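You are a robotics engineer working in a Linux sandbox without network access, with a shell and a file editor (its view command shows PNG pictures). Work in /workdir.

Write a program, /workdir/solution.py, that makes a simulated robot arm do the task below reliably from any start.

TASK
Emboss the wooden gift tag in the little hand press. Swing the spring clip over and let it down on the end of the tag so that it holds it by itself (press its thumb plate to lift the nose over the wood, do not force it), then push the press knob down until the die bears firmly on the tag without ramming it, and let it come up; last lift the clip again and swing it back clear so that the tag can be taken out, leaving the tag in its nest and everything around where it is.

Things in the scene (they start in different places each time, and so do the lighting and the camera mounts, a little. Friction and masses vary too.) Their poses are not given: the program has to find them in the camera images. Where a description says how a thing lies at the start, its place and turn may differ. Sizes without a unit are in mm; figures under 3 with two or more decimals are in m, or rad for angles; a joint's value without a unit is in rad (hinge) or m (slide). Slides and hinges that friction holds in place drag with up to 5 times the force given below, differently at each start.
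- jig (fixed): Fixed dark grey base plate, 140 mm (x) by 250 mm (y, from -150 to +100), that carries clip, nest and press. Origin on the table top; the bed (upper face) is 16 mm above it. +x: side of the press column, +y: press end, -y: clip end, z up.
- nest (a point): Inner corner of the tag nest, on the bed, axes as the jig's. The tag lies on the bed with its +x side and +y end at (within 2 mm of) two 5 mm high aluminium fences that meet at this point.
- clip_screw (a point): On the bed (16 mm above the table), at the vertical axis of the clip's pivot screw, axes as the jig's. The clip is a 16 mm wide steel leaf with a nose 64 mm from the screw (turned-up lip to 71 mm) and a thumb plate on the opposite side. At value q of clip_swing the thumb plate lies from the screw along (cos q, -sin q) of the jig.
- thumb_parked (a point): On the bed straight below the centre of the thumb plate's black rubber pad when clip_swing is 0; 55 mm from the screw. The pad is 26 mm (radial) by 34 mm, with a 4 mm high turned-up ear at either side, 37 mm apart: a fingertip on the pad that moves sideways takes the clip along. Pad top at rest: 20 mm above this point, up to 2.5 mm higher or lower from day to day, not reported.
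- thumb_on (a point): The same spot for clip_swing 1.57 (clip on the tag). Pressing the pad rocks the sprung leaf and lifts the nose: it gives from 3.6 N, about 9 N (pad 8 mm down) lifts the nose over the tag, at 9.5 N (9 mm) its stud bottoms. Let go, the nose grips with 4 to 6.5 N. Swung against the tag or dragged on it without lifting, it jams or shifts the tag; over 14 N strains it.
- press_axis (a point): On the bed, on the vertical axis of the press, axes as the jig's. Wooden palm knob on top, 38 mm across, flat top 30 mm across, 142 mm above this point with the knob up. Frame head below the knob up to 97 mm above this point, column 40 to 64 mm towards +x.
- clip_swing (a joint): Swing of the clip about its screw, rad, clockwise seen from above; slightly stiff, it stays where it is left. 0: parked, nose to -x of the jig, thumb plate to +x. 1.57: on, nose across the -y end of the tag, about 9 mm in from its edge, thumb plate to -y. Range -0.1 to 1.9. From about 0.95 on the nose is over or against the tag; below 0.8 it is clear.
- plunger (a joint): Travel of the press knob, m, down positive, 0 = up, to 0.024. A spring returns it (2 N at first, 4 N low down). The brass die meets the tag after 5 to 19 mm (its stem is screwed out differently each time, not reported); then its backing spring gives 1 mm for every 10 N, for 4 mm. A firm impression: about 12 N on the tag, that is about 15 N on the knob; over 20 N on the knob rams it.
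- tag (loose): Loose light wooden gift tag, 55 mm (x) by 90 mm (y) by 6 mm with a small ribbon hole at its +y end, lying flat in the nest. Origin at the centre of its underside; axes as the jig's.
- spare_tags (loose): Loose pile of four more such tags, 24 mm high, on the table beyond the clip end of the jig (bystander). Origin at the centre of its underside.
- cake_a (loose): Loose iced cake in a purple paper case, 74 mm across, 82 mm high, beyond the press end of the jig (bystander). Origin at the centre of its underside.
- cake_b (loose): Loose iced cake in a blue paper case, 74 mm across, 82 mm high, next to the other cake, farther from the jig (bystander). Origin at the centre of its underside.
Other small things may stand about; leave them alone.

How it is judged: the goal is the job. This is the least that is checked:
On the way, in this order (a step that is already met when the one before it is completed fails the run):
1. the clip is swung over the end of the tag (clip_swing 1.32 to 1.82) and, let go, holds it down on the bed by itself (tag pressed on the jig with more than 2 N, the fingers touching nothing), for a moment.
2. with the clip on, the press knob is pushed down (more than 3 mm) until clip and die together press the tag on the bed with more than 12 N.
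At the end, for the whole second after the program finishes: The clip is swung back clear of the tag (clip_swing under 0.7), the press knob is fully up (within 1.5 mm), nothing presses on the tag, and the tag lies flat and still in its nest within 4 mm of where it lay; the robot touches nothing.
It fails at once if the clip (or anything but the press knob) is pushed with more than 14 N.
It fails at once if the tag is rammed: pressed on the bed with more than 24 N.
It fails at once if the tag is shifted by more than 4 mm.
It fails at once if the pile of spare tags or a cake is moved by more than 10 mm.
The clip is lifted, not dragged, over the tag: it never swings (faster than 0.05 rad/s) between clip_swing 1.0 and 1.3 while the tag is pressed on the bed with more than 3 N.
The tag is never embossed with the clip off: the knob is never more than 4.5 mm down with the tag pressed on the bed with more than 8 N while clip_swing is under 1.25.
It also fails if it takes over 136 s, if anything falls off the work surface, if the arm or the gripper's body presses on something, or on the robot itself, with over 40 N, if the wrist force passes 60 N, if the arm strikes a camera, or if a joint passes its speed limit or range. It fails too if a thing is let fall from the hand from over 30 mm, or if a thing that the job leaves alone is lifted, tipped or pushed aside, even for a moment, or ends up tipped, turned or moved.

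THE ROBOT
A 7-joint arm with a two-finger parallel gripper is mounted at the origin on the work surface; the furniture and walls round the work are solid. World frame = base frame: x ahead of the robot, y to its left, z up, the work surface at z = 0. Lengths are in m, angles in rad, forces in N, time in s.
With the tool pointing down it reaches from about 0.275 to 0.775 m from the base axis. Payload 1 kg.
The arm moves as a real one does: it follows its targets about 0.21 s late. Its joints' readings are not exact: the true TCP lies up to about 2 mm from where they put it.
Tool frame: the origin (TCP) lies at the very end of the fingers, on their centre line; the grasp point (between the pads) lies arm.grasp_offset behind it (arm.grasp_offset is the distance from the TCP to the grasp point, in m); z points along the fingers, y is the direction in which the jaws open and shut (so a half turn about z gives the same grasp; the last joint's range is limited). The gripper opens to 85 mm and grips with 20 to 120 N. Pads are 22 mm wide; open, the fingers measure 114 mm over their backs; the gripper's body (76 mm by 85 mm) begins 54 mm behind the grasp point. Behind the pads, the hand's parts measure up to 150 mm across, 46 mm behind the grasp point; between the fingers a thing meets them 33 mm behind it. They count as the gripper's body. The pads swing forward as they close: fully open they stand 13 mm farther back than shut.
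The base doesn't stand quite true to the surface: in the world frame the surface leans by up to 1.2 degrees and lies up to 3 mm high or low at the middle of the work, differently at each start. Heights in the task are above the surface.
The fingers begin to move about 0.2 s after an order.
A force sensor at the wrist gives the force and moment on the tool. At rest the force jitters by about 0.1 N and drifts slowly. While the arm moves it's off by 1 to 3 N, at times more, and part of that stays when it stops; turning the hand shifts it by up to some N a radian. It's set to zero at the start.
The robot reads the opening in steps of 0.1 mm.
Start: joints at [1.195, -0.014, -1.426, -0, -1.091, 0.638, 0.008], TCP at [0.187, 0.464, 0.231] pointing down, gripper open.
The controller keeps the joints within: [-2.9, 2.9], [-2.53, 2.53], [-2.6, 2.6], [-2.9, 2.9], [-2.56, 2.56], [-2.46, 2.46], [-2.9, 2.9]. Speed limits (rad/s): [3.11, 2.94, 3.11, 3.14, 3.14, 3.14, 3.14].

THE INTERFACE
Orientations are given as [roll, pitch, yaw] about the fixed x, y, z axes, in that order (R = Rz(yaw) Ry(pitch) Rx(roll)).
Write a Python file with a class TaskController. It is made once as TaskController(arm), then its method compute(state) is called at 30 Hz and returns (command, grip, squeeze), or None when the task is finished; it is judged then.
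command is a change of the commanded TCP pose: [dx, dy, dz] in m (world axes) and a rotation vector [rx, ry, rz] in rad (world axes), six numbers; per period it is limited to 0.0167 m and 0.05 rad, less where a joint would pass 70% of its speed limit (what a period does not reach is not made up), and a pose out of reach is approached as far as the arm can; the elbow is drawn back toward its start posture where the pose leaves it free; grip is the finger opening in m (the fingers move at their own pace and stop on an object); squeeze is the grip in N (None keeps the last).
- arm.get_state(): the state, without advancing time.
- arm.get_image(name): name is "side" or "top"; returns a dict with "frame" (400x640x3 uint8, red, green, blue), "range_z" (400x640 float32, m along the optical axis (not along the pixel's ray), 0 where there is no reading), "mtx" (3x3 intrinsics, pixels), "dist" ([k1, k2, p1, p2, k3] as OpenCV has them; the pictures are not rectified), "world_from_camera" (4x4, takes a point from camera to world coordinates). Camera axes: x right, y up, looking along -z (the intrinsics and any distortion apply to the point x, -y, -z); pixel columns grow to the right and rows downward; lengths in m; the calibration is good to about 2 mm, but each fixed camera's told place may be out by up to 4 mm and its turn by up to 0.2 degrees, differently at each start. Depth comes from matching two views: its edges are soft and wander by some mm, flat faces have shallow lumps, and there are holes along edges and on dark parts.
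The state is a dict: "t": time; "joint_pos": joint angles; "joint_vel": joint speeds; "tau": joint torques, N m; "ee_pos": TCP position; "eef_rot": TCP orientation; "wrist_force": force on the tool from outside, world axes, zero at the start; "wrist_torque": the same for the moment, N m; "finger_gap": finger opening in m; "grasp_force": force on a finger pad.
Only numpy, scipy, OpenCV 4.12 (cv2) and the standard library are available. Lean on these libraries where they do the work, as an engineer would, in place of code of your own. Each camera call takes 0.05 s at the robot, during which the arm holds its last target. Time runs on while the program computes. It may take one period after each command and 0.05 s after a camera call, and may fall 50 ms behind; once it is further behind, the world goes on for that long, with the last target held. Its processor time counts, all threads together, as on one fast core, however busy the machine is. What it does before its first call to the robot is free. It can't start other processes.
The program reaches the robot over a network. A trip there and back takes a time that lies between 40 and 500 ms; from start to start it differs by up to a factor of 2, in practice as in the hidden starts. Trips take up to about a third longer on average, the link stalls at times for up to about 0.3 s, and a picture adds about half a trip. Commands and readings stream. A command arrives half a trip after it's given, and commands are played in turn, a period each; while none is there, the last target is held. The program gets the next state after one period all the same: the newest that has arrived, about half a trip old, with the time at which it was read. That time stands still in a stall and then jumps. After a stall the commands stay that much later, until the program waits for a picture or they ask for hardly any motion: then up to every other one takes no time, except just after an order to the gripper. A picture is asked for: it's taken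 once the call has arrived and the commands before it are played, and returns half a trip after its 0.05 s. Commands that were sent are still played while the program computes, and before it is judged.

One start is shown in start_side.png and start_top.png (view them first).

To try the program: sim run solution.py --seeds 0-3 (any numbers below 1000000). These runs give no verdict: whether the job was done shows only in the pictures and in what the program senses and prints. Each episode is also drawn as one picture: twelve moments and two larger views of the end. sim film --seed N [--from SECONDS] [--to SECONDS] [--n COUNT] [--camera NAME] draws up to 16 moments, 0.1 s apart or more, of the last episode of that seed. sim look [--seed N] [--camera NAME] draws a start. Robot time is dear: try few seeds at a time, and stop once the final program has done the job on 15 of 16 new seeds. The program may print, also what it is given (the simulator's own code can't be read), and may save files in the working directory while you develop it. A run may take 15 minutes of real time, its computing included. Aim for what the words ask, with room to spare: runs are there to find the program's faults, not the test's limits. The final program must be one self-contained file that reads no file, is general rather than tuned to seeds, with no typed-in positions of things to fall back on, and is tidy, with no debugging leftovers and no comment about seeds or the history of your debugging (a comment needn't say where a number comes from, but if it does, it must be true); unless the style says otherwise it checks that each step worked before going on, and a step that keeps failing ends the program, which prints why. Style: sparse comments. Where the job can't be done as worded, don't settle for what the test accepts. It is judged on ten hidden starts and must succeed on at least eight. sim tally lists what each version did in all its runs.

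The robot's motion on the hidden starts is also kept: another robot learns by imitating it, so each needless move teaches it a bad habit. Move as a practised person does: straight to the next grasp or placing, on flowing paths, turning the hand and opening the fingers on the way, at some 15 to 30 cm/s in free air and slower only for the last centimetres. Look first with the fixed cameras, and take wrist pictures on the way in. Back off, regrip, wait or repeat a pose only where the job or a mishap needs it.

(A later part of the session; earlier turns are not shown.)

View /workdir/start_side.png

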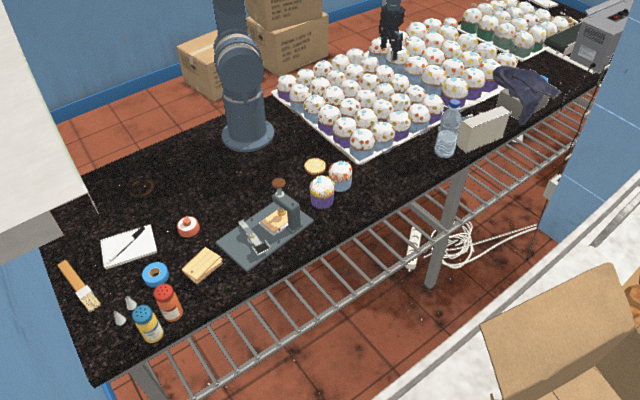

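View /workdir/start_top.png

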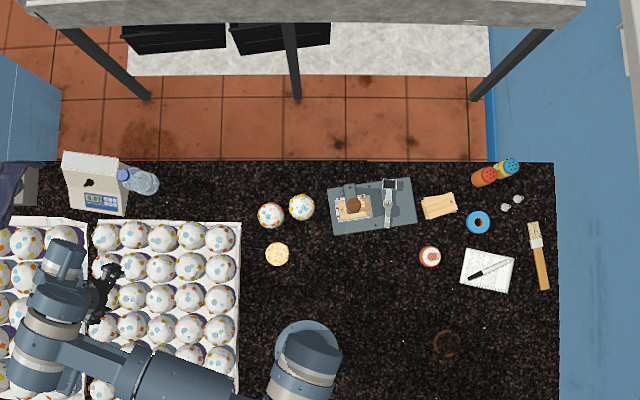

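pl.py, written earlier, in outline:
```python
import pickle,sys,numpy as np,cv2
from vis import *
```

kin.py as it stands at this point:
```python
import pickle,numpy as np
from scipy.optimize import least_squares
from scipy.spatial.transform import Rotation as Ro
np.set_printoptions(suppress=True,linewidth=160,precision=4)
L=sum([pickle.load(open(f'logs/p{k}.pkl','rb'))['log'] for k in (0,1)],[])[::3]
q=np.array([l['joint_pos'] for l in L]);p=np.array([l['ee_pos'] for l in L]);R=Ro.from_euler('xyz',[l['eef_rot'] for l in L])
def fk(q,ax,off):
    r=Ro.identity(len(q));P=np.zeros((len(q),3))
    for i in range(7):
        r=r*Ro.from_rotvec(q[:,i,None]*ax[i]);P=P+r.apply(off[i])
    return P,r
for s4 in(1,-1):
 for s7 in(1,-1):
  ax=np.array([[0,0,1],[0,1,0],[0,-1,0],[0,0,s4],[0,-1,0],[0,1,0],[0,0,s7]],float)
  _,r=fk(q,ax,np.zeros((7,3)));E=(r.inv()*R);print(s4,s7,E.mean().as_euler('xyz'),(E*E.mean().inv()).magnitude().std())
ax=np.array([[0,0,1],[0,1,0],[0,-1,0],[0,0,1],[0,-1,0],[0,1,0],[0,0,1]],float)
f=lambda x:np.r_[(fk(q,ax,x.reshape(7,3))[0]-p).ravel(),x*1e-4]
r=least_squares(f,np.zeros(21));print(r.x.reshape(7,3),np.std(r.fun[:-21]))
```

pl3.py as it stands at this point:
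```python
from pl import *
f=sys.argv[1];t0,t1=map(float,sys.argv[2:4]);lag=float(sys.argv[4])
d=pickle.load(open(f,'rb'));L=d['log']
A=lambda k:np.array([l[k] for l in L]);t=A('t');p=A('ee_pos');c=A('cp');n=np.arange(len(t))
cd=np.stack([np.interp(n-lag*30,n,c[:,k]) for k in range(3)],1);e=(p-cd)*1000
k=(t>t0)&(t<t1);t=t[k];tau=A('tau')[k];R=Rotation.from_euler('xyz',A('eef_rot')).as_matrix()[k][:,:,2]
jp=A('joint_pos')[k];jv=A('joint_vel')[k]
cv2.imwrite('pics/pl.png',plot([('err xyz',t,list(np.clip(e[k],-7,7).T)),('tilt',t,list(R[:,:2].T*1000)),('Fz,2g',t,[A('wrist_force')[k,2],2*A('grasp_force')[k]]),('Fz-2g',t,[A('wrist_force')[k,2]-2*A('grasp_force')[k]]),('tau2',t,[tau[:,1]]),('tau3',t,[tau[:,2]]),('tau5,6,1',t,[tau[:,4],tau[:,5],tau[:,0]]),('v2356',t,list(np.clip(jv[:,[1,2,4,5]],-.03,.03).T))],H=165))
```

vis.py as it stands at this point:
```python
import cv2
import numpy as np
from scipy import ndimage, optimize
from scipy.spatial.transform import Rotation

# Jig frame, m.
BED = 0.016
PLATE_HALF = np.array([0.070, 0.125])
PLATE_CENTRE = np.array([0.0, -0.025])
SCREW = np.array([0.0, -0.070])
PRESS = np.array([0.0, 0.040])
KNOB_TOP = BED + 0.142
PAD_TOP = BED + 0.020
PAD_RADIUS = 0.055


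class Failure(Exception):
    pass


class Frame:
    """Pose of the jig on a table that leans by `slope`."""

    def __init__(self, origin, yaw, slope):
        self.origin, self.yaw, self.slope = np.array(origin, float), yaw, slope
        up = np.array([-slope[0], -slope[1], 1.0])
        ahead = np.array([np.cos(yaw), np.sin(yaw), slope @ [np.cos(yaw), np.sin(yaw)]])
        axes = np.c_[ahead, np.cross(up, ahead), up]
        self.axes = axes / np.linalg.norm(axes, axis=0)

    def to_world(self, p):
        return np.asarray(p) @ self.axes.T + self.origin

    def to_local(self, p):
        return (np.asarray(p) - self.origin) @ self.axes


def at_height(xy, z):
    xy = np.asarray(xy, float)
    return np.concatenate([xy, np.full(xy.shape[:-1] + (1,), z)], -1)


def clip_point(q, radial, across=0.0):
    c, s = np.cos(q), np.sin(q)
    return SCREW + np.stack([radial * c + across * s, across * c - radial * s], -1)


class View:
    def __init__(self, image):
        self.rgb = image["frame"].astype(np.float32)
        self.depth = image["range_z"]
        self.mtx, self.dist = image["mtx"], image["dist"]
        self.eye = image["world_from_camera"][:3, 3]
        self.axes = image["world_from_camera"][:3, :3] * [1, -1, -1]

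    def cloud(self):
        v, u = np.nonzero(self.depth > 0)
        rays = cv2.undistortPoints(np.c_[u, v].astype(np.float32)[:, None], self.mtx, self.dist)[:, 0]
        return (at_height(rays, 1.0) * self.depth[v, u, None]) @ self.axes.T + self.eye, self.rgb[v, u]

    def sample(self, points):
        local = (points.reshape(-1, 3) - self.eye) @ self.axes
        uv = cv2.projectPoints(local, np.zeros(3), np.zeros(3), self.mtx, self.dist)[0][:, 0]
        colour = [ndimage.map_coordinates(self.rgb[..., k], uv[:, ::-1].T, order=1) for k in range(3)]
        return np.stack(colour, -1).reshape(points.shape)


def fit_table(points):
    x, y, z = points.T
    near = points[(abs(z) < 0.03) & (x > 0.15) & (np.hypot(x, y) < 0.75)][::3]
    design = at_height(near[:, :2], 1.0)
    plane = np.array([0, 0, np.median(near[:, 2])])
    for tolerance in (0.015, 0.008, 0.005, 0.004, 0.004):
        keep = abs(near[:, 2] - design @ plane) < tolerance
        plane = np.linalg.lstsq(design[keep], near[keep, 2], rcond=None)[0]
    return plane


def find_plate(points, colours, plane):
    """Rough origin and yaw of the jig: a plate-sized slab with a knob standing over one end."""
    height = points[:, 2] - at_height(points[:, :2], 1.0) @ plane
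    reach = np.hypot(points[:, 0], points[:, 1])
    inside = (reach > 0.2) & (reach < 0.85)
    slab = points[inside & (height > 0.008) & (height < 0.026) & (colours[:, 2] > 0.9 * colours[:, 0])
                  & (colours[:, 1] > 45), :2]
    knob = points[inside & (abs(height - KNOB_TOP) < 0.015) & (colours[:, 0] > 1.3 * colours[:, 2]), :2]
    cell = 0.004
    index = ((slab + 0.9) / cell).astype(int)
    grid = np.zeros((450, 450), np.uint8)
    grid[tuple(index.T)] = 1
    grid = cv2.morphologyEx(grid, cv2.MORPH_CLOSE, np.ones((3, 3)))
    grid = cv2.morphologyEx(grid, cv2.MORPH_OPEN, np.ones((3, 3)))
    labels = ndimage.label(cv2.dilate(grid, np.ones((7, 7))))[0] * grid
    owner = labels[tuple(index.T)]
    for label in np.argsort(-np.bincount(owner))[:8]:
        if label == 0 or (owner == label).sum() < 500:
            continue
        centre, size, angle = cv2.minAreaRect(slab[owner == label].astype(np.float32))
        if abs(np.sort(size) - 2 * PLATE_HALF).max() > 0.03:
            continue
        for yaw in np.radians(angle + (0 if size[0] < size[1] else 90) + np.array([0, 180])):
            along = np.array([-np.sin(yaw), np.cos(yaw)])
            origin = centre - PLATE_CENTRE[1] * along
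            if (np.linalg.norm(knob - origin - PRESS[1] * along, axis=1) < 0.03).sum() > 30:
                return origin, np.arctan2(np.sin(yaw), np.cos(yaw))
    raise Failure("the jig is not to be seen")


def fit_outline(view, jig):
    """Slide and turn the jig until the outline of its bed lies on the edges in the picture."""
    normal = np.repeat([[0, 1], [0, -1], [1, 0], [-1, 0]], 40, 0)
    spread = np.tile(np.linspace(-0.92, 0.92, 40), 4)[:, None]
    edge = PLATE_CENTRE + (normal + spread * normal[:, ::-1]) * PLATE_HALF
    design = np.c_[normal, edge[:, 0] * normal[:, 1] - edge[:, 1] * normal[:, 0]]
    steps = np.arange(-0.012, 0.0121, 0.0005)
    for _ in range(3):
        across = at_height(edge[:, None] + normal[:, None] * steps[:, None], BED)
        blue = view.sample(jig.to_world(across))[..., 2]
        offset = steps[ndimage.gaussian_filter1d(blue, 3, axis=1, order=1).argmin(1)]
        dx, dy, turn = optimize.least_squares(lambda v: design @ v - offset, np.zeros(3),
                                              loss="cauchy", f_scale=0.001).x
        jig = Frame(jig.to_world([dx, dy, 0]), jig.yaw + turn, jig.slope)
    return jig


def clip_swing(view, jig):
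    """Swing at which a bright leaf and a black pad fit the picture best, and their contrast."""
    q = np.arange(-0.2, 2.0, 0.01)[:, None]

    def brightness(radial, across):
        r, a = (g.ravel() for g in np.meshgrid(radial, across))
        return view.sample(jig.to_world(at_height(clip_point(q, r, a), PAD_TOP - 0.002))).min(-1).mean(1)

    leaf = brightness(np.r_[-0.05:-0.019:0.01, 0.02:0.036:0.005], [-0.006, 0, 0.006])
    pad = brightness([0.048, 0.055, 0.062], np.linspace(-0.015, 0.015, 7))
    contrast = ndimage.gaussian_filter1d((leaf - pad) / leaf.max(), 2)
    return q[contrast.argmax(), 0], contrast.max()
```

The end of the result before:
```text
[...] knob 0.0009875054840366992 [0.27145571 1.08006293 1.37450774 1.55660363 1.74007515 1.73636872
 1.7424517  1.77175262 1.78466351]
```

```bash
cd /workdir; cat > arm.py <<'E'
import numpy as np
from scipy.spatial.transform import Rotation
JOINT_AXES = np.array([[0, 0, 1], [0, 1, 0], [0, -1, 0], [0, 0, 1], [0, -1, 0], [0, 1, 0], [0, 0, 1.0]])
LINKS = np.array([[0, 0.0078, 0.289], [0, 0, 0.292], [0, 0, 0.4312], [0, -0.0117, 0],
                  [0, 0, 0.1314], [0, 0, 0.3124], [0, 0, 0]])
def jacobian(joints):
    turn, place, axes, places = np.eye(3), np.zeros(3), [], []
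    for step, axis, link in zip(Rotation.from_rotvec(JOINT_AXES * joints[:, None]).as_matrix(), JOINT_AXES, LINKS):
        axes.append(turn @ axis)
        places.append(place)
        turn = turn @ step
        place = place + turn @ link
    return np.vstack([np.cross(axes, place - np.array(places)).T, np.transpose(axes)])
E
cat > idn.py <<'E'
from pl import *
from arm import *
np.set_printoptions(suppress=True,linewidth=160,precision=4)
ims=[]
for k,lag in((0,.5),(1,.6)):
  d=pickle.load(open(f'logs/p{k}.pkl','rb'));L=d['log'];A=lambda k:np.array([l[k] for l in L]);ph=A('ph');t=A('t');q=A('joint_pos');tau=A('tau');c=np.c_[A('cp'),0*t,0*t,A('cy')]
  i0=np.nonzero(ph=='hover')[0][-1];qc=np.tile(q[i0-5:i0].mean(0),(len(t),1))
  for i in range(i0+1,len(t)): qc[i]=qc[i-1]+np.linalg.pinv(jacobian(qc[i-1]))@(c[i]-c[i-1])
  for P in('w','w2','w3','w4','hover2','w5'):
    i=np.nonzero(ph==P)[0][-1];print(P,(qc[i]-q[i])*1000,tau[i].round(1))
  sw=np.nonzero(ph=='swing')[0];yaw=A('eef_rot')[:,2];lagn=np.median([i-np.interp(-yaw[i],-c[sw,5],sw) for i in sw[50:100]]);print('lag',lagn/30)
  n=np.arange(len(t));qd=np.stack([np.interp(n-lagn,n,qc[:,j]) for j in range(7)],1)
  a=np.nonzero(ph=='w')[0][-1];b=np.nonzero(ph=='up')[0][-20];row=[]
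  for j in range(6):
    e=(qd-q)[a:b,j]*1000;y=tau[a:b,j];I=np.full((400,300,3),255,np.uint8)
    cv2.polylines(I,[np.c_[(e-e.min())/np.ptp(e)*280+10,390-(y-y.min())/np.ptp(y)*350].astype(np.int32)],False,(0,0,0))
    cv2.putText(I,'j%d e %.1f..%.1f t %.1f..%.1f'%(j+1,e.min(),e.max(),y.min(),y.max()),(2,14),0,.5,(0,0,255));row.append(I)
    print(j+1,np.polyfit(e,y,1)[0]*1000)
  ims.append(np.hstack(row))
cv2.imwrite('pics/pl.png',np.vstack(ims))
E
python3 idn.py
```

View /workdir/pics/pl.png

```text
w [-0.0177  0.5759  0.6728 -0.0148 -1.7341 -1.7691 -0.0319] [  7.3 -11.3  15.8  -3.3   2.9  -1.3   0.4]
w2 [-0.036   1.6777 -0.0582 -0.0462 -2.1654 -4.0439  0.0106] [ 7.3 -8.2 12.7 -3.4  2.9 -1.7  0.4]
w3 [ -2.4083  -2.9699  -1.2168   4.6476 -14.9186  -2.5899   1.1267] [ -2.5 -29.9   4.8   1.3  -3.4   0.9   0.5]
w4 [ 0.5674  3.6929  4.181  -0.4064 -9.0164 -8.8088  0.3389] [ -7.8 -40.9  37.4   1.9  -0.9   1.3  -0.2]
hover2 [ 1.6885 -3.2397 -1.6659 -0.4916 -9.9201 -8.2835  1.6349] [ 7.3 -4.8 19.2  1.9  3.4 -1.3  0.3]
w5 [ 1.6637 -1.7944 -3.4642 -0.7078 -8.9814 -9.9313  1.6286] [ 6.   2.6 13.4  0.8  3.6 -2.1  0.4]
lag 0.5005220184786727
1 3744.7699618439283
2 4329.454169834639
3 2049.9312503765086
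4 988.5789783878055
5 499.48809867693365
6 808.2504311302253
w [-0.0449  0.357  -0.0893 -0.0097 -0.6868 -0.5184  0.0081] [ -8.  -14.5  16.   -3.1   3.3  -1.5  -0.4]
w2 [ 0.0077  1.3299 -1.1365  0.0573 -0.0819 -1.949  -0.0114] [ -8.  -11.2  13.2  -3.1   3.8  -2.1  -0.3]
w3 [  0.4061  -4.024   -3.1387  -0.2196 -12.1078  -0.1239   2.8722] [ -7.5 -33.7   4.9  -3.1  -2.7   0.2   0.3]
w4 [ 1.0258  1.9992  2.8595  0.1944 -6.4205 -5.6909  0.3572] [  6.7 -46.3  37.7  -0.9  -0.7   1.3   0.3]
hover2 [ 0.2913 -3.9627 -2.7255 -0.5745 -7.7421 -6.457   0.2947] [ 7.5 -6.2 19.3  0.7  3.6 -1.4  0.3]
w5 [ 0.3312 -2.6825 -4.3945 -0.2637 -7.5632 -9.2788  0.2926] [ 9.1 -0.9 14.1  1.2  5.5 -3.3  0.1]
lag 0.6447304483555588
1 2053.7798250280753
2 4186.579020040616
3 2492.1647708148275
4 249.62394732962227
5 555.7357888607149
6 880.0780326777226
```

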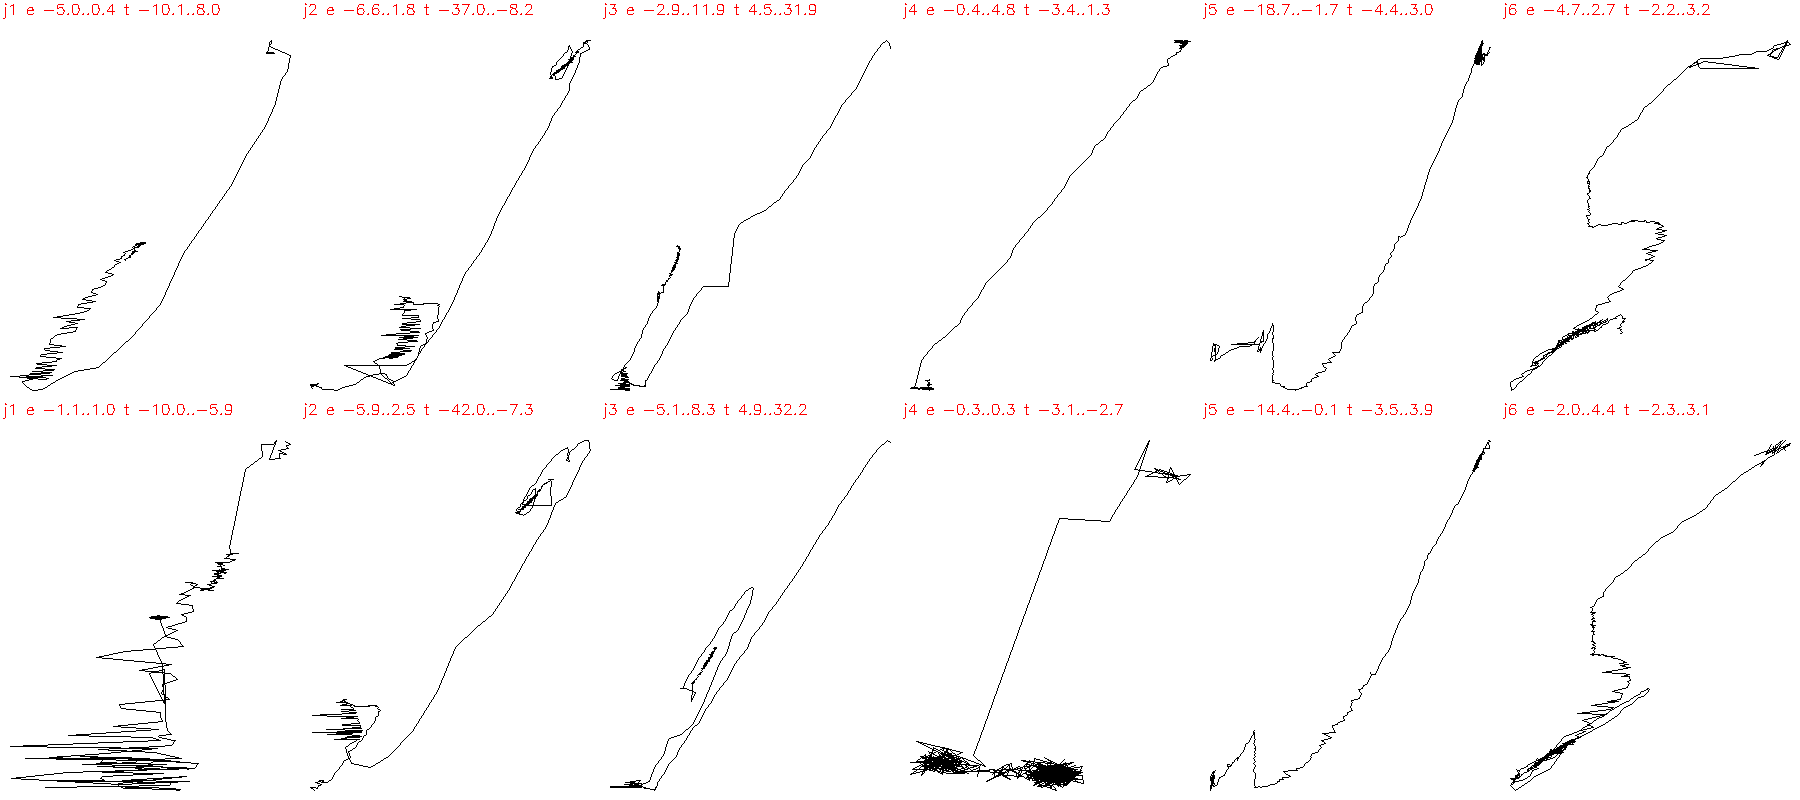

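```bash
cd /workdir; cat > idn2.py <<'E'
from pl import *
from arm import *
from scipy.optimize import least_squares
np.set_printoptions(suppress=True,linewidth=160,precision=2)
D=[]
for k,lag in((0,.5),(1,.645)):
  d=pickle.load(open(f'logs/p{k}.pkl','rb'));L=d['log'];A=lambda k:np.array([l[k] for l in L]);ph=A('ph');t=A('t');q=A('joint_pos');tau=A('tau');c=np.c_[A('cp'),0*t,0*t,A('cy')];n=np.arange(len(t))
  R=Rotation.from_euler('xyz',A('eef_rot')).as_matrix()[:,:,2];m=np.c_[A('ee_pos'),R[:,1],-R[:,0],A('eef_rot')[:,2]]
  cs=ndimage.gaussian_filter1d(c,2,axis=0);cd=np.stack([np.interp(n-lag*30,n,cs[:,j]) for j in range(6)],1)
  M=A('wrist_torque');F=np.c_[-M[:,1]/.185,M[:,0]/.185,A('wrist_force')[:,2],0*M];g=2*A('grasp_force')
  a=np.nonzero(ph=='w')[0][-1];b=np.nonzero((ph=='up')&(g>5))[0][-1]
  if k==0: b=np.nonzero(t<26.85)[0][-1]
  Js=[jacobian(x) for x in q[a:b]]
  D.append((t[a:b],cd[a:b],m[a:b],F[a:b]-F[a],Js,[np.linalg.pinv(j) for j in Js],np.array([np.sign(tau[a,0]),1,-1,np.sign(tau[a,3]),1,-1,0]),q[a:b]))
def sim(x,Dk):
  t,cd,m,F,Js,Ji,s0,q=Dk;C=np.r_[x[:6],0]*1e-3;w=np.r_[x[6:],0]*1e-3/2
  s=s0*w;out=[np.zeros(6)];ld0=0
  for i in range(1,len(t)):
    ld=C*(Js[i].T@F[i]);s=np.clip(s+Ji[i]@(cd[i]-cd[i-1])+ld-ld0,-w,w);ld0=ld
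    out.append(Js[i]@(ld-(s-s0*w)))
  e=m-cd;return np.array(out)[:,:5],(e-e[0])[:,:5]
x0=np.r_[1e3/np.array([4000,4300,2500,950,600,700]),3.8,7.4,8,5.5,7,4]
f=lambda x:np.concatenate([(np.subtract(*sim(x,k))*[1e3,1e3,3e3,300,300]).ravel() for k in D]+[(x/x0-1)*2])
r=least_squares(f,x0,loss='soft_l1',diff_step=1e-2,max_nfev=20);print(1e3/r.x[:6],r.x[6:])
S=[]
for k in D:
  a,b=sim(r.x,k)
  for j in(0,1,2,4):S.append(('xyz p'[j],k[0],[a[:,j]*1e3,b[:,j]*1e3]))
cv2.imwrite('pics/pl.png',plot(S,H=140))
E
python3 idn2.py
```

View /workdir/pics/pl.png

```text
[4987.57 3545.62 3184.32 1166.03 1110.11  529.8 ] [4.29 7.73 7.98 5.5  5.7  6.59]
```

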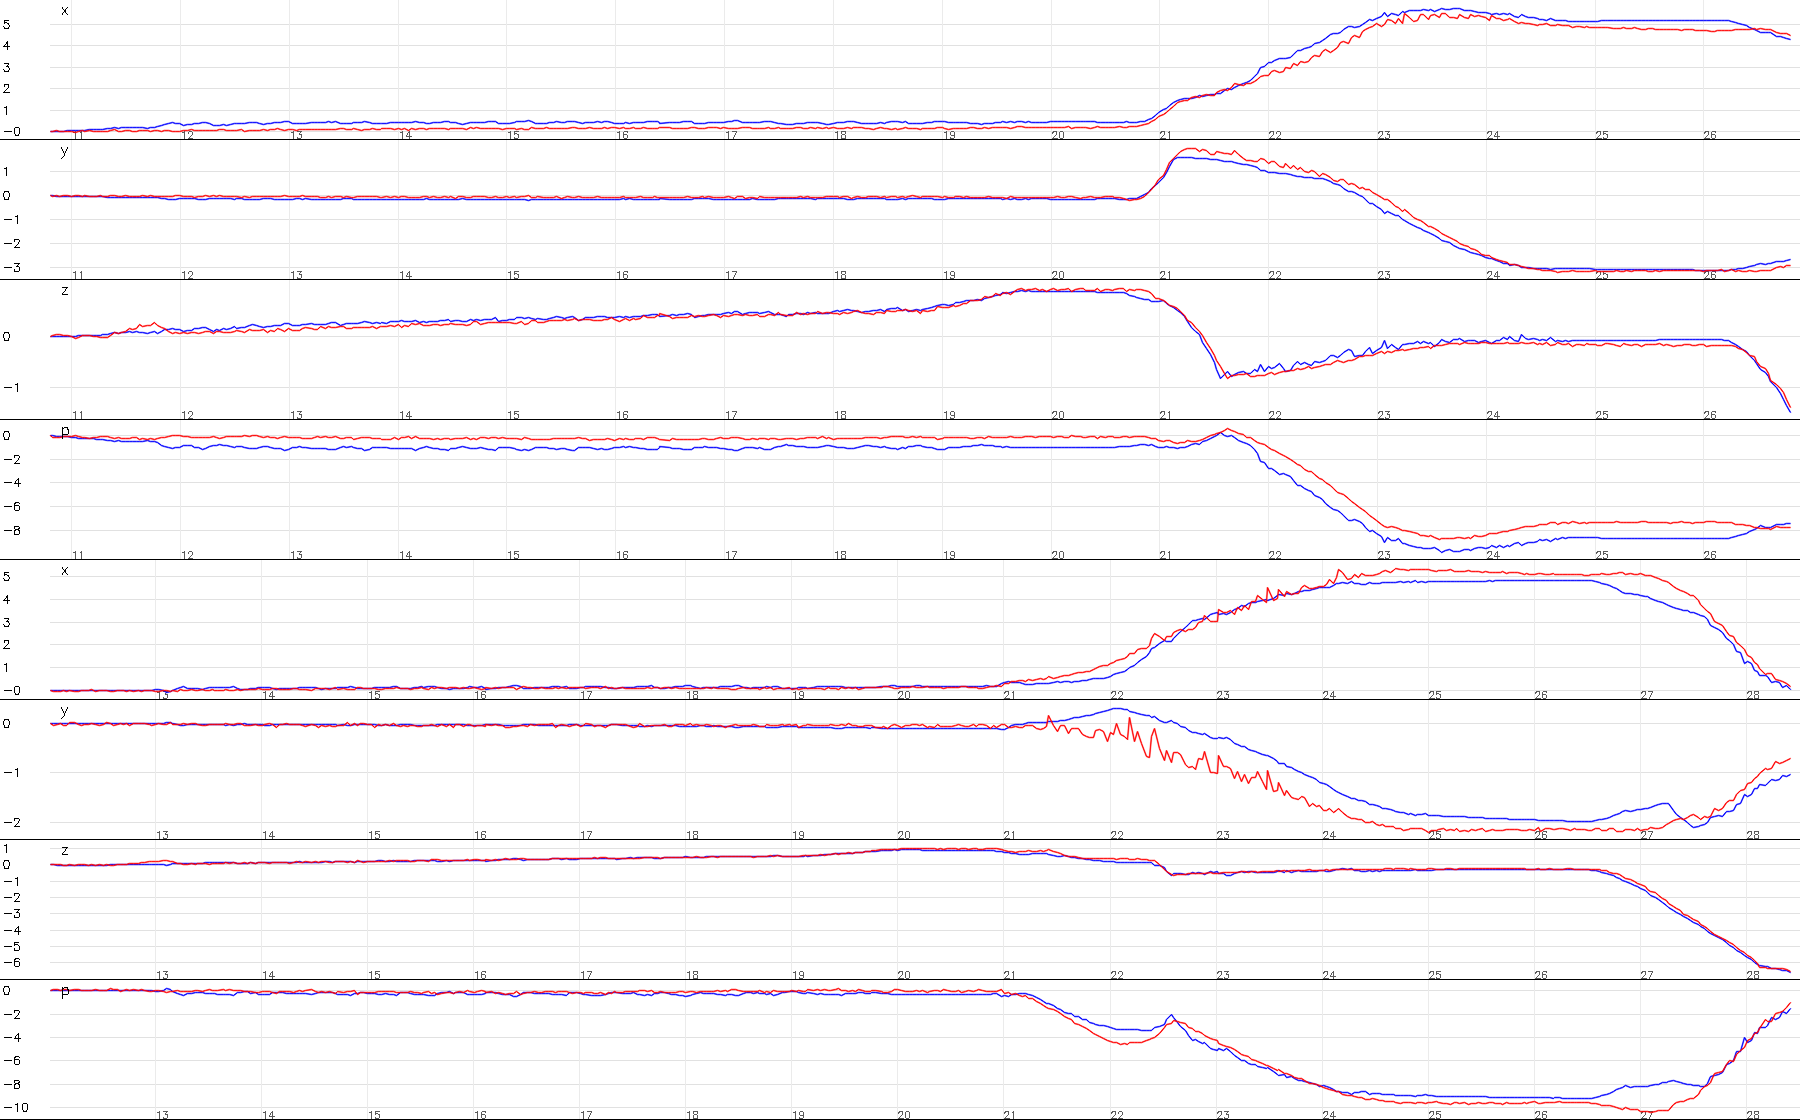

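```bash
cd /workdir; python3 - <<'E'
import pickle,glob,numpy as np
for f in sorted(glob.glob('data/c*')):
    s=pickle.load(open(f,'rb'))['state'];print(s['t'],(s['ee_pos']*1e3).round(2),s['eef_rot'].round(4))
for k in(0,1):
    L=pickle.load(open(f'logs/p{k}.pkl','rb'))['log'];print([(l['t'],(l['ee_pos']*1e3).round(2).tolist()) for l in L[:12:3]],L[0]['cp'])
E
python3 - <<'E'
v=open('/workdir/vis.py').read()
v=v.replace('''import cv2
import numpy as np
from scipy import ndimage, optimize
''','''"""Emboss a gift tag: clip on, press the knob, clip off, all with the tips of the shut fingers."""
import cv2
import numpy as np
from scipy import interpolate, ndimage, optimize
''')
v=v.replace('''PAD_RADIUS = 0.055
''','''
CLIP_ON, CLIP_OFF = 1.57, 0.25
FINGER_RADIUS = 0.058       # the fingertip's inner edge bears on the tilted pad
PAD_RATE = 670.0            # N/m
PAD_PRODUCT = 0.075         # N m, force times travel at 8 mm down, whatever the lever
KNOB_FORCE = 15.0
DIE_RATE = 10000.0          # N/m
ABOVE_KNOB = KNOB_TOP + 0.025
TRIES = 3

DT = 1 / 30
SPEED, ACCEL = 0.28, 0.6
SWING_RATE = 0.42           # rad/s, mean
ARM_GIVE = 0.125e-3         # m/N, vertical, beyond the first 4 N
FINGER_GIVE = 0.12e-3       # m/N, sideways
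SENSOR_LEVER = 0.185
JOINT_AXES = np.array([[0, 0, 1], [0, 1, 0], [0, -1, 0], [0, 0, 1], [0, -1, 0], [0, 1, 0], [0, 0, 1.0]])
LINKS = np.array([[0, 0.0078, 0.289], [0, 0, 0.292], [0, 0, 0.4312], [0, -0.0117, 0],
                  [0, 0, 0.1314], [0, 0, 0.3124], [0, 0, 0]])
HALF_PLAY = np.array([3.6, 7.2, 7.4, 0, 5.2, 5.6, 0]) / 2000
BASE_FRICTION = 7.5         # N m
''')
v=v.replace('''    def cloud(self):
        v, u = np.nonzero(self.depth > 0)
''','''    def cloud(self, stride=1):
        v, u = (stride * k for k in np.nonzero(self.depth[::stride, ::stride] > 0))
''')
v+='''

def survey(top, side):
    """The jig in the world, the jig as the side camera sees it, and the clip's swing."""
    points, colours = top.cloud()
    plane = fit_table(points)
    slope = (plane + fit_table(side.cloud(2)[0]))[:2] / 2
    origin, yaw = find_plate(points, colours, plane)
    from_top = fit_outline(top, Frame([*origin, 0], yaw, slope))
    from_side = fit_outline(side, from_top)
    swing, contrast = clip_swing(top, from_top)
    if contrast < 0.3:
        raise Failure("the clip is not to be seen")
    # The side camera is as good as the top one only across its line of sight.
    across = np.cross([0, 0, 1], from_top.origin - side.eye)
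    across /= np.linalg.norm(across)
    shift = np.clip(across @ (from_side.origin - from_top.origin) / 2, -0.004, 0.004)
    return Frame(from_top.origin + shift * across, from_top.yaw, slope), from_side, swing


def jacobian(joints):
    turn, place, axes, places = np.eye(3), np.zeros(3), [], []
    steps = Rotation.from_rotvec(JOINT_AXES * joints[:, None]).as_matrix()
    for step, axis, link in zip(steps, JOINT_AXES, LINKS):
        axes.append(turn @ axis)
        places.append(place)
        turn = turn @ step
        place = place + turn @ link
    return np.vstack([np.cross(axes, place - np.array(places)).T, np.transpose(axes)])


class JointPlay:
    """Under load a joint that reverses sticks for some mrad; this adds the command that frees it."""

    def __init__(self, state):
        leaning = np.sign(np.linalg.pinv(jacobian(state["joint_pos"])) @ [0, 0, -1, 0, 0, 0])
        leaning[0] = np.clip(state["tau"][0] / BASE_FRICTION, -1, 1)
        self.slack = leaning * HALF_PLAY
        self.owed = np.zeros(6)

    def command(self, joints, wanted):
        forward = jacobian(joints)
        inverse = np.linalg.pinv(forward)
        command, missing = np.zeros(6), wanted + self.owed
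        for _ in range(10):
            command += missing
            pushed = self.slack + inverse @ command
            slack = np.clip(pushed, -HALF_PLAY, HALF_PLAY)
            missing = wanted + self.owed - forward @ (pushed - slack)
        self.slack, self.owed = slack, missing
        return command


class ArcFilter:
    """Kalman filter for the arc on which the pad takes the finger: shift of its centre, and radius."""

    def __init__(self, start):
        self.start = start
        self.state = np.zeros(3)
        self.cov = np.diag([0.0025, 0.0025, 0.0005]) ** 2

    def row(self, q):
        return np.r_[clip_point(q, 1.0) - clip_point(self.start, 1.0), 1.0]

    def radius(self, q):
        return FINGER_RADIUS + self.row(q) @ self.state

    def update(self, q, radius):
        row = self.row(q)
        self.cov[2, 2] += 0.00005 ** 2
        gain = self.cov @ row / (row @ self.cov @ row + 0.0008 ** 2)
        self.state += gain * (radius - self.radius(q))
        self.cov -= np.outer(gain, row @ self.cov)


def smoothstep(u):
    return u * u * (3 - 2 * u)


class TaskController:
    """Steps are generators that set `goal` (jig frame) and `yaw`, and yield once a period."""

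    def __init__(self, arm):
        self.arm = arm
        self.play = None
        self.excess = np.zeros(6)
        self.bias = 0.0003          # how far the unloaded tip stands above its goal
        self.pad_rest = None
        self.pad_down = None
        self.trace = []             # (time, height, load) of every new reading
        self.steps = None
        try:
            top, side = View(arm.get_image("top")), View(arm.get_image("side"))
            self.jig, self.jig_from_side, self.swing = survey(top, side)
        except Failure as why:
            print("Stopped:", why)
            return
        self.steps = self.run()

    def compute(self, state):
        if self.steps is None:
            return None
        first = not self.trace
        self.state = state
        self.tip = self.jig.to_local(state["ee_pos"])
        self.load = 2 * state["grasp_force"]    # the mean of two pads, free of the wrist sensor's drift
        self.fresh = first or state["t"] > self.trace[-1][0]
        if self.fresh:
            self.trace.append((state["t"], self.tip[2], self.load))
        if first:
            self.goal, self.yaw = self.tip.copy(), state["eef_rot"][2]
            self.sent = np.r_[state["ee_pos"], 0, 0, self.yaw]
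        try:
            next(self.steps)
        except StopIteration:
            return None
        pose = np.r_[self.jig.to_world(self.goal), 0, 0, self.yaw]
        wanted, self.sent = pose - self.sent, pose
        if self.play and self.goal[2] > self.pad_rest:
            self.play = None
        command = self.play.command(state["joint_pos"], wanted) if self.play else wanted - 0.08 * self.excess
        self.excess += command - wanted
        return command, 0.0, 60.0

    def run(self):
        try:
            yield from self.set_clip(CLIP_ON, (1.4, 1.75), self.go_to_knob)
            yield from self.emboss()
            yield from self.set_clip(CLIP_OFF, (-0.2, 0.55), self.withdraw)
            print("Done: the tag is embossed and the clip is clear.")
        except Failure as why:
            print("Stopped:", why)
            yield from self.withdraw()

    def set_clip(self, target, window, leave):
        for _ in range(TRIES):
            yield from self.go_to_pad()
            yield from self.press_pad()
            yield from self.carry_clip(target)
            yield from leave()
            self.swing, contrast = clip_swing(View(self.arm.get_image("side")), self.jig_from_side)
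            if contrast < 0.15:
                raise Failure("the clip is not to be seen")
            if window[0] < self.swing < window[1]:
                return
        raise Failure(f"the clip stays at {self.swing:.2f} rad instead of {target:.2f}")

    def emboss(self):
        for _ in range(TRIES):
            ...

    def hand_yaw(self, q):
        return self.jig.yaw + np.pi / 2 - q
'''
v=v[:v.index("    def emboss(self):")]+'''    def travel(self, corners, yaw, gentle=0.0, gentle_speed=0.025, arrival=0.012):
        """Follow a curve that rounds the corners; its first `gentle` metres are taken slowly."""
        control = np.vstack([self.goal, corners])
        degree = min(2, len(control) - 1)
        knots = np.r_[[0] * degree, np.linspace(0, 1, len(control) - degree + 1), [1] * degree]
        curve = interpolate.BSpline(knots, control, degree)(np.linspace(0, 1, 400))
        arc = np.r_[0, np.cumsum(np.linalg.norm(np.diff(curve, axis=0), axis=1))]
        start_yaw, done, speed = self.yaw, 0.0, 0.0
        while done < arc[-1]:
            speed = min(SPEED, speed + ACCEL * DT, np.sqrt(arrival ** 2 + 1.4 * ACCEL * (arc[-1] - done)))
            if done < gentle:
                speed = min(speed, gentle_speed)
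            done = min(done + speed * DT, arc[-1])
            self.goal = np.array([np.interp(done, arc, k) for k in curve.T])
            self.yaw = start_yaw + (yaw - start_yaw) * smoothstep(done / arc[-1])
            yield

    def hand_yaw(self, q):
        return self.jig.yaw + np.pi / 2 - q

    def go_to_pad(self):
        pad = clip_point(self.swing, FINGER_RADIUS)
        hover = [*pad, PAD_TOP + 0.013 if self.pad_rest is None else self.pad_rest + 0.003]
        away = self.goal[:2] - pad
        distance = np.linalg.norm(away)
        if distance > 0.25:
            height = ABOVE_KNOB + 0.015
            corners = [[*(pad + away * 0.22 / distance), height], [*pad, height], hover]
        elif distance > 0.08:
            corners = [[*self.goal[:2], ABOVE_KNOB], [*pad, ABOVE_KNOB], hover]
        else:
            corners = [[*pad, self.goal[2]], hover]
        yield from self.travel(corners, self.hand_yaw(self.swing), KNOB_TOP - self.goal[2] + 0.005
                               if self.load > 1 else 0.0, 0.05)

    def go_to_knob(self):
        corners = [[*self.goal[:2], ABOVE_KNOB], [*PRESS, ABOVE_KNOB], [*PRESS, self.knob_hover()]]
        yield from self.travel(corners, self.yaw, self.pad_rest - self.goal[2])

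    def knob_hover(self):
        return KNOB_TOP + self.pad_rest - PAD_TOP + 0.006

    def withdraw(self):
        yield from self.travel([self.goal + [0, 0, max(ABOVE_KNOB - self.goal[2], 0.03)]], self.yaw, 0.01)

    def bear_down(self, shortfall, force, tolerance, speed, lowest, what):
        """Lower the tip, never commanding more than the latest reading shows to be safe."""
        last_move = self.state["t"]
        began = last_move
        while True:
            now, short = self.state["t"], shortfall()
            recent = [z for t, z, _ in self.trace[-12:] if t > now - 0.13]
            arrived = short < tolerance and len(recent) > 2 and np.ptp(recent) < 0.0001
            if arrived or now > last_move + 1.3:
                self.bias = self.tip[2] - self.goal[2] - ARM_GIVE * max(self.load - 4, 0)
                last_move = now
                if arrived:
                    return
            if self.tip[2] < lowest or now > began + 20:
                raise Failure(f"{what} does not push back as it should")
            if self.state["wrist_force"][2] > self.load + 8:
                raise Failure(f"the hand met something on its way to {what}")
            safe = self.tip[2] - short - self.bias - ARM_GIVE * (force - 4)
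            step = np.clip((self.goal[2] - safe) * DT / 0.15, 0, speed * DT)
            if step > 0.00002:
                last_move = now
            self.goal = self.goal - [0, 0, step]
            yield

    def pad_shortfall(self):
        """Further travel at which force times travel of the pad is right."""
        travel = self.pad_rest - self.tip[2]
        force = max(self.load, 3.0 + 0.9 * PAD_RATE * travel)
        return np.roots([PAD_RATE, force + PAD_RATE * travel, force * travel - PAD_PRODUCT]).real.max()

    def press_pad(self):
        def shortfall():
            if self.load < 1:
                return max(self.tip[2] - PAD_TOP - 0.002, 0.006) if self.pad_down is None \\
                    else max(self.tip[2] - self.pad_down - 0.0005, 0.0005)
            if self.pad_rest is None:
                sunk = min(self.load, 3.4) / 8000 + max(self.load - 3.4, 0) / PAD_RATE
                last_free = next(z for _, z, load in reversed(self.trace) if load < 1)
                self.pad_rest = min(self.tip[2] + sunk, last_free + 0.0001)
            return self.pad_shortfall()

        yield from self.bear_down(shortfall, 8.7, 0.0004, 0.014, PAD_TOP - 0.02, "the thumb plate")
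        self.pad_down = self.tip[2] - self.pad_shortfall()

    def carry_clip(self, target):
        start = self.swing
        self.play = JointPlay(self.state)
        arc = ArcFilter(start)
        bias = self.state["wrist_torque"].copy()
        radius, height, wanted_height = FINGER_RADIUS, self.goal[2], self.goal[2]
        sense = np.sign(target - start)
        passed, heights = [sense * start], [height]
        periods = int(max(abs(target - start) / SWING_RATE, 1.0) / DT)
        for q in start + (target - start) * smoothstep(np.arange(1, periods + 1) / periods):
            if self.load < 2:
                return
            if self.fresh:
                x, y = self.tip[:2] - SCREW
                seen = np.arctan2(-y, x)
                mx, my, _ = (self.state["wrist_torque"] - bias) @ self.jig.axes
                outward = np.array([-my, mx]) @ [np.cos(seen), -np.sin(seen)] / SENSOR_LEVER
                arc.update(seen, np.hypot(x, y) + FINGER_GIVE * outward)
                # Correct the height that was commanded where the reading was taken, not the latest.
                needed = np.interp(sense * seen, passed, heights) - self.pad_shortfall()
                wanted_height += 0.12 * (needed - wanted_height)
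            limit = 0.2 * FINGER_RADIUS * (sense * q - passed[-1])
            radius += np.clip(arc.radius(q) - radius, -limit, limit)
            height += np.clip(wanted_height - height, -limit, limit)
            passed.append(sense * q)
            heights.append(height)
            self.goal, self.yaw = at_height(clip_point(q, radius), height), self.hand_yaw(q)
            yield
        shift = np.r_[arc.state[:2], 0]
        self.jig = Frame(self.jig.to_world(shift), self.jig.yaw, self.jig.slope)
        self.goal = self.goal - shift

    def press_knob(self):
        top = self.goal[2]

        def shortfall():
            nonlocal top
            if self.load < 0.5:
                top = min(top, self.tip[2])
            return max((KNOB_FORCE - self.load) / DIE_RATE, self.tip[2] - (top - 0.0025))

        yield from self.bear_down(shortfall, KNOB_FORCE, 0.00012, 0.014, top - 0.034, "the knob")
        if top - self.tip[2] < 0.004:
            raise Failure("the knob does not go down")
        self.knob_up = top
'''
v=v.replace("yield from self.emboss()","yield from self.press_knob()")
open('/workdir/solution.py','w').write(v)
E
cat > mkdev.sh <<'E'
cat solution.py > dev.py; cat >> dev.py <<'X'

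import pickle,os
_B=TaskController
class _Arm:
    def __init__(s,a): s.a=a;s.imgs=[]
    def get_image(s,n):
        i=s.a.get_image(n);s.imgs.append(i);return i
class TaskController(_B):
    def __init__(s,arm):
        s.log=[];super().__init__(_Arm(arm));s.j0=s.jig;s.q0=s.swing
    def compute(s,st):
        r=super().compute(st)
        if r is None:
            n='logs/r_%d_%d.pkl'%(s.j0.origin[0]*1e4,-s.j0.origin[1]*1e4)
            pickle.dump(dict(log=s.log,imgs=s.arm.imgs,o=s.j0.origin,yaw=s.j0.yaw,sl=s.j0.slope,q0=s.q0),open(n,'wb'));print(n);return None
        g=s.steps
        while g.gi_yieldfrom is not None and g.gi_code.co_name in('run','set_clip'): g=g.gi_yieldfrom
        s.log.append(dict(st,ph=g.gi_code.co_name,cp=s.sent[:3].copy(),cy=s.yaw,ex=s.excess.copy(),bias=s.bias,rest=s.pad_rest,swing=s.swing,o=s.jig.origin))
        return r
X
E
sh mkdev.sh; sim run dev.py --seeds 0-1
```

```text
1.4583 [187.15 463.57 231.07] [-3.1415e+00  6.0000e-04  1.1871e+00]
1.525 [187.18 463.57 231.06] [-3.1415e+00  6.0000e-04  1.1870e+00]
2.2 [187.17 463.56 231.07] [-3.1415e+00  6.0000e-04  1.1870e+00]
2.2917 [187.06 463.33 230.69] [-3.1415e+00  1.3000e-03  1.1870e+00]
1.7667 [187.18 463.55 231.05] [-3.1415e+00  6.0000e-04  1.1870e+00]
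1.7583 [187.06 463.32 230.69] [-3.1415e+00  1.3000e-03  1.1870e+00]
[(0.7333, [187.18, 463.57, 231.08]), (0.8417, [187.18, 463.57, 231.05]), (0.9333, [187.18, 463.58, 231.08]), (1.0417, [187.19, 463.58, 231.07])] [0.18725475 0.4633979  0.23107202]
[(1.1083, [187.1, 463.33, 230.68]), (1.2167, [187.07, 463.31, 230.68]), (1.3083, [187.05, 463.32, 230.67]), (1.4167, [187.05, 463.36, 230.7])] [0.18718814 0.46316975 0.23067527]
seed 0: ran (26.03 s)
  peaks (forces smoothed over 0.04 s; joint_speed as a share of its limit): {'wrist_N': 16.77, 'joint_speed': 0.25}
  printed:
    Done: the tag is embossed and the clip is clear.
    logs/r_4229_619.pkl
seed 1: ran (31.67 s)
  peaks (forces smoothed over 0.04 s; joint_speed as a share of its limit): {'wrist_N': 16.86, 'joint_speed': 0.27}
  printed:
    Done: the tag is embossed and the clip is clear.
    logs/r_4456_504.pkl
seed 0 drawn, picture: /workdir/pics/film_10_0.png
seed 1 drawn, picture: /workdir/pics/film_10_1.png
2 run
```

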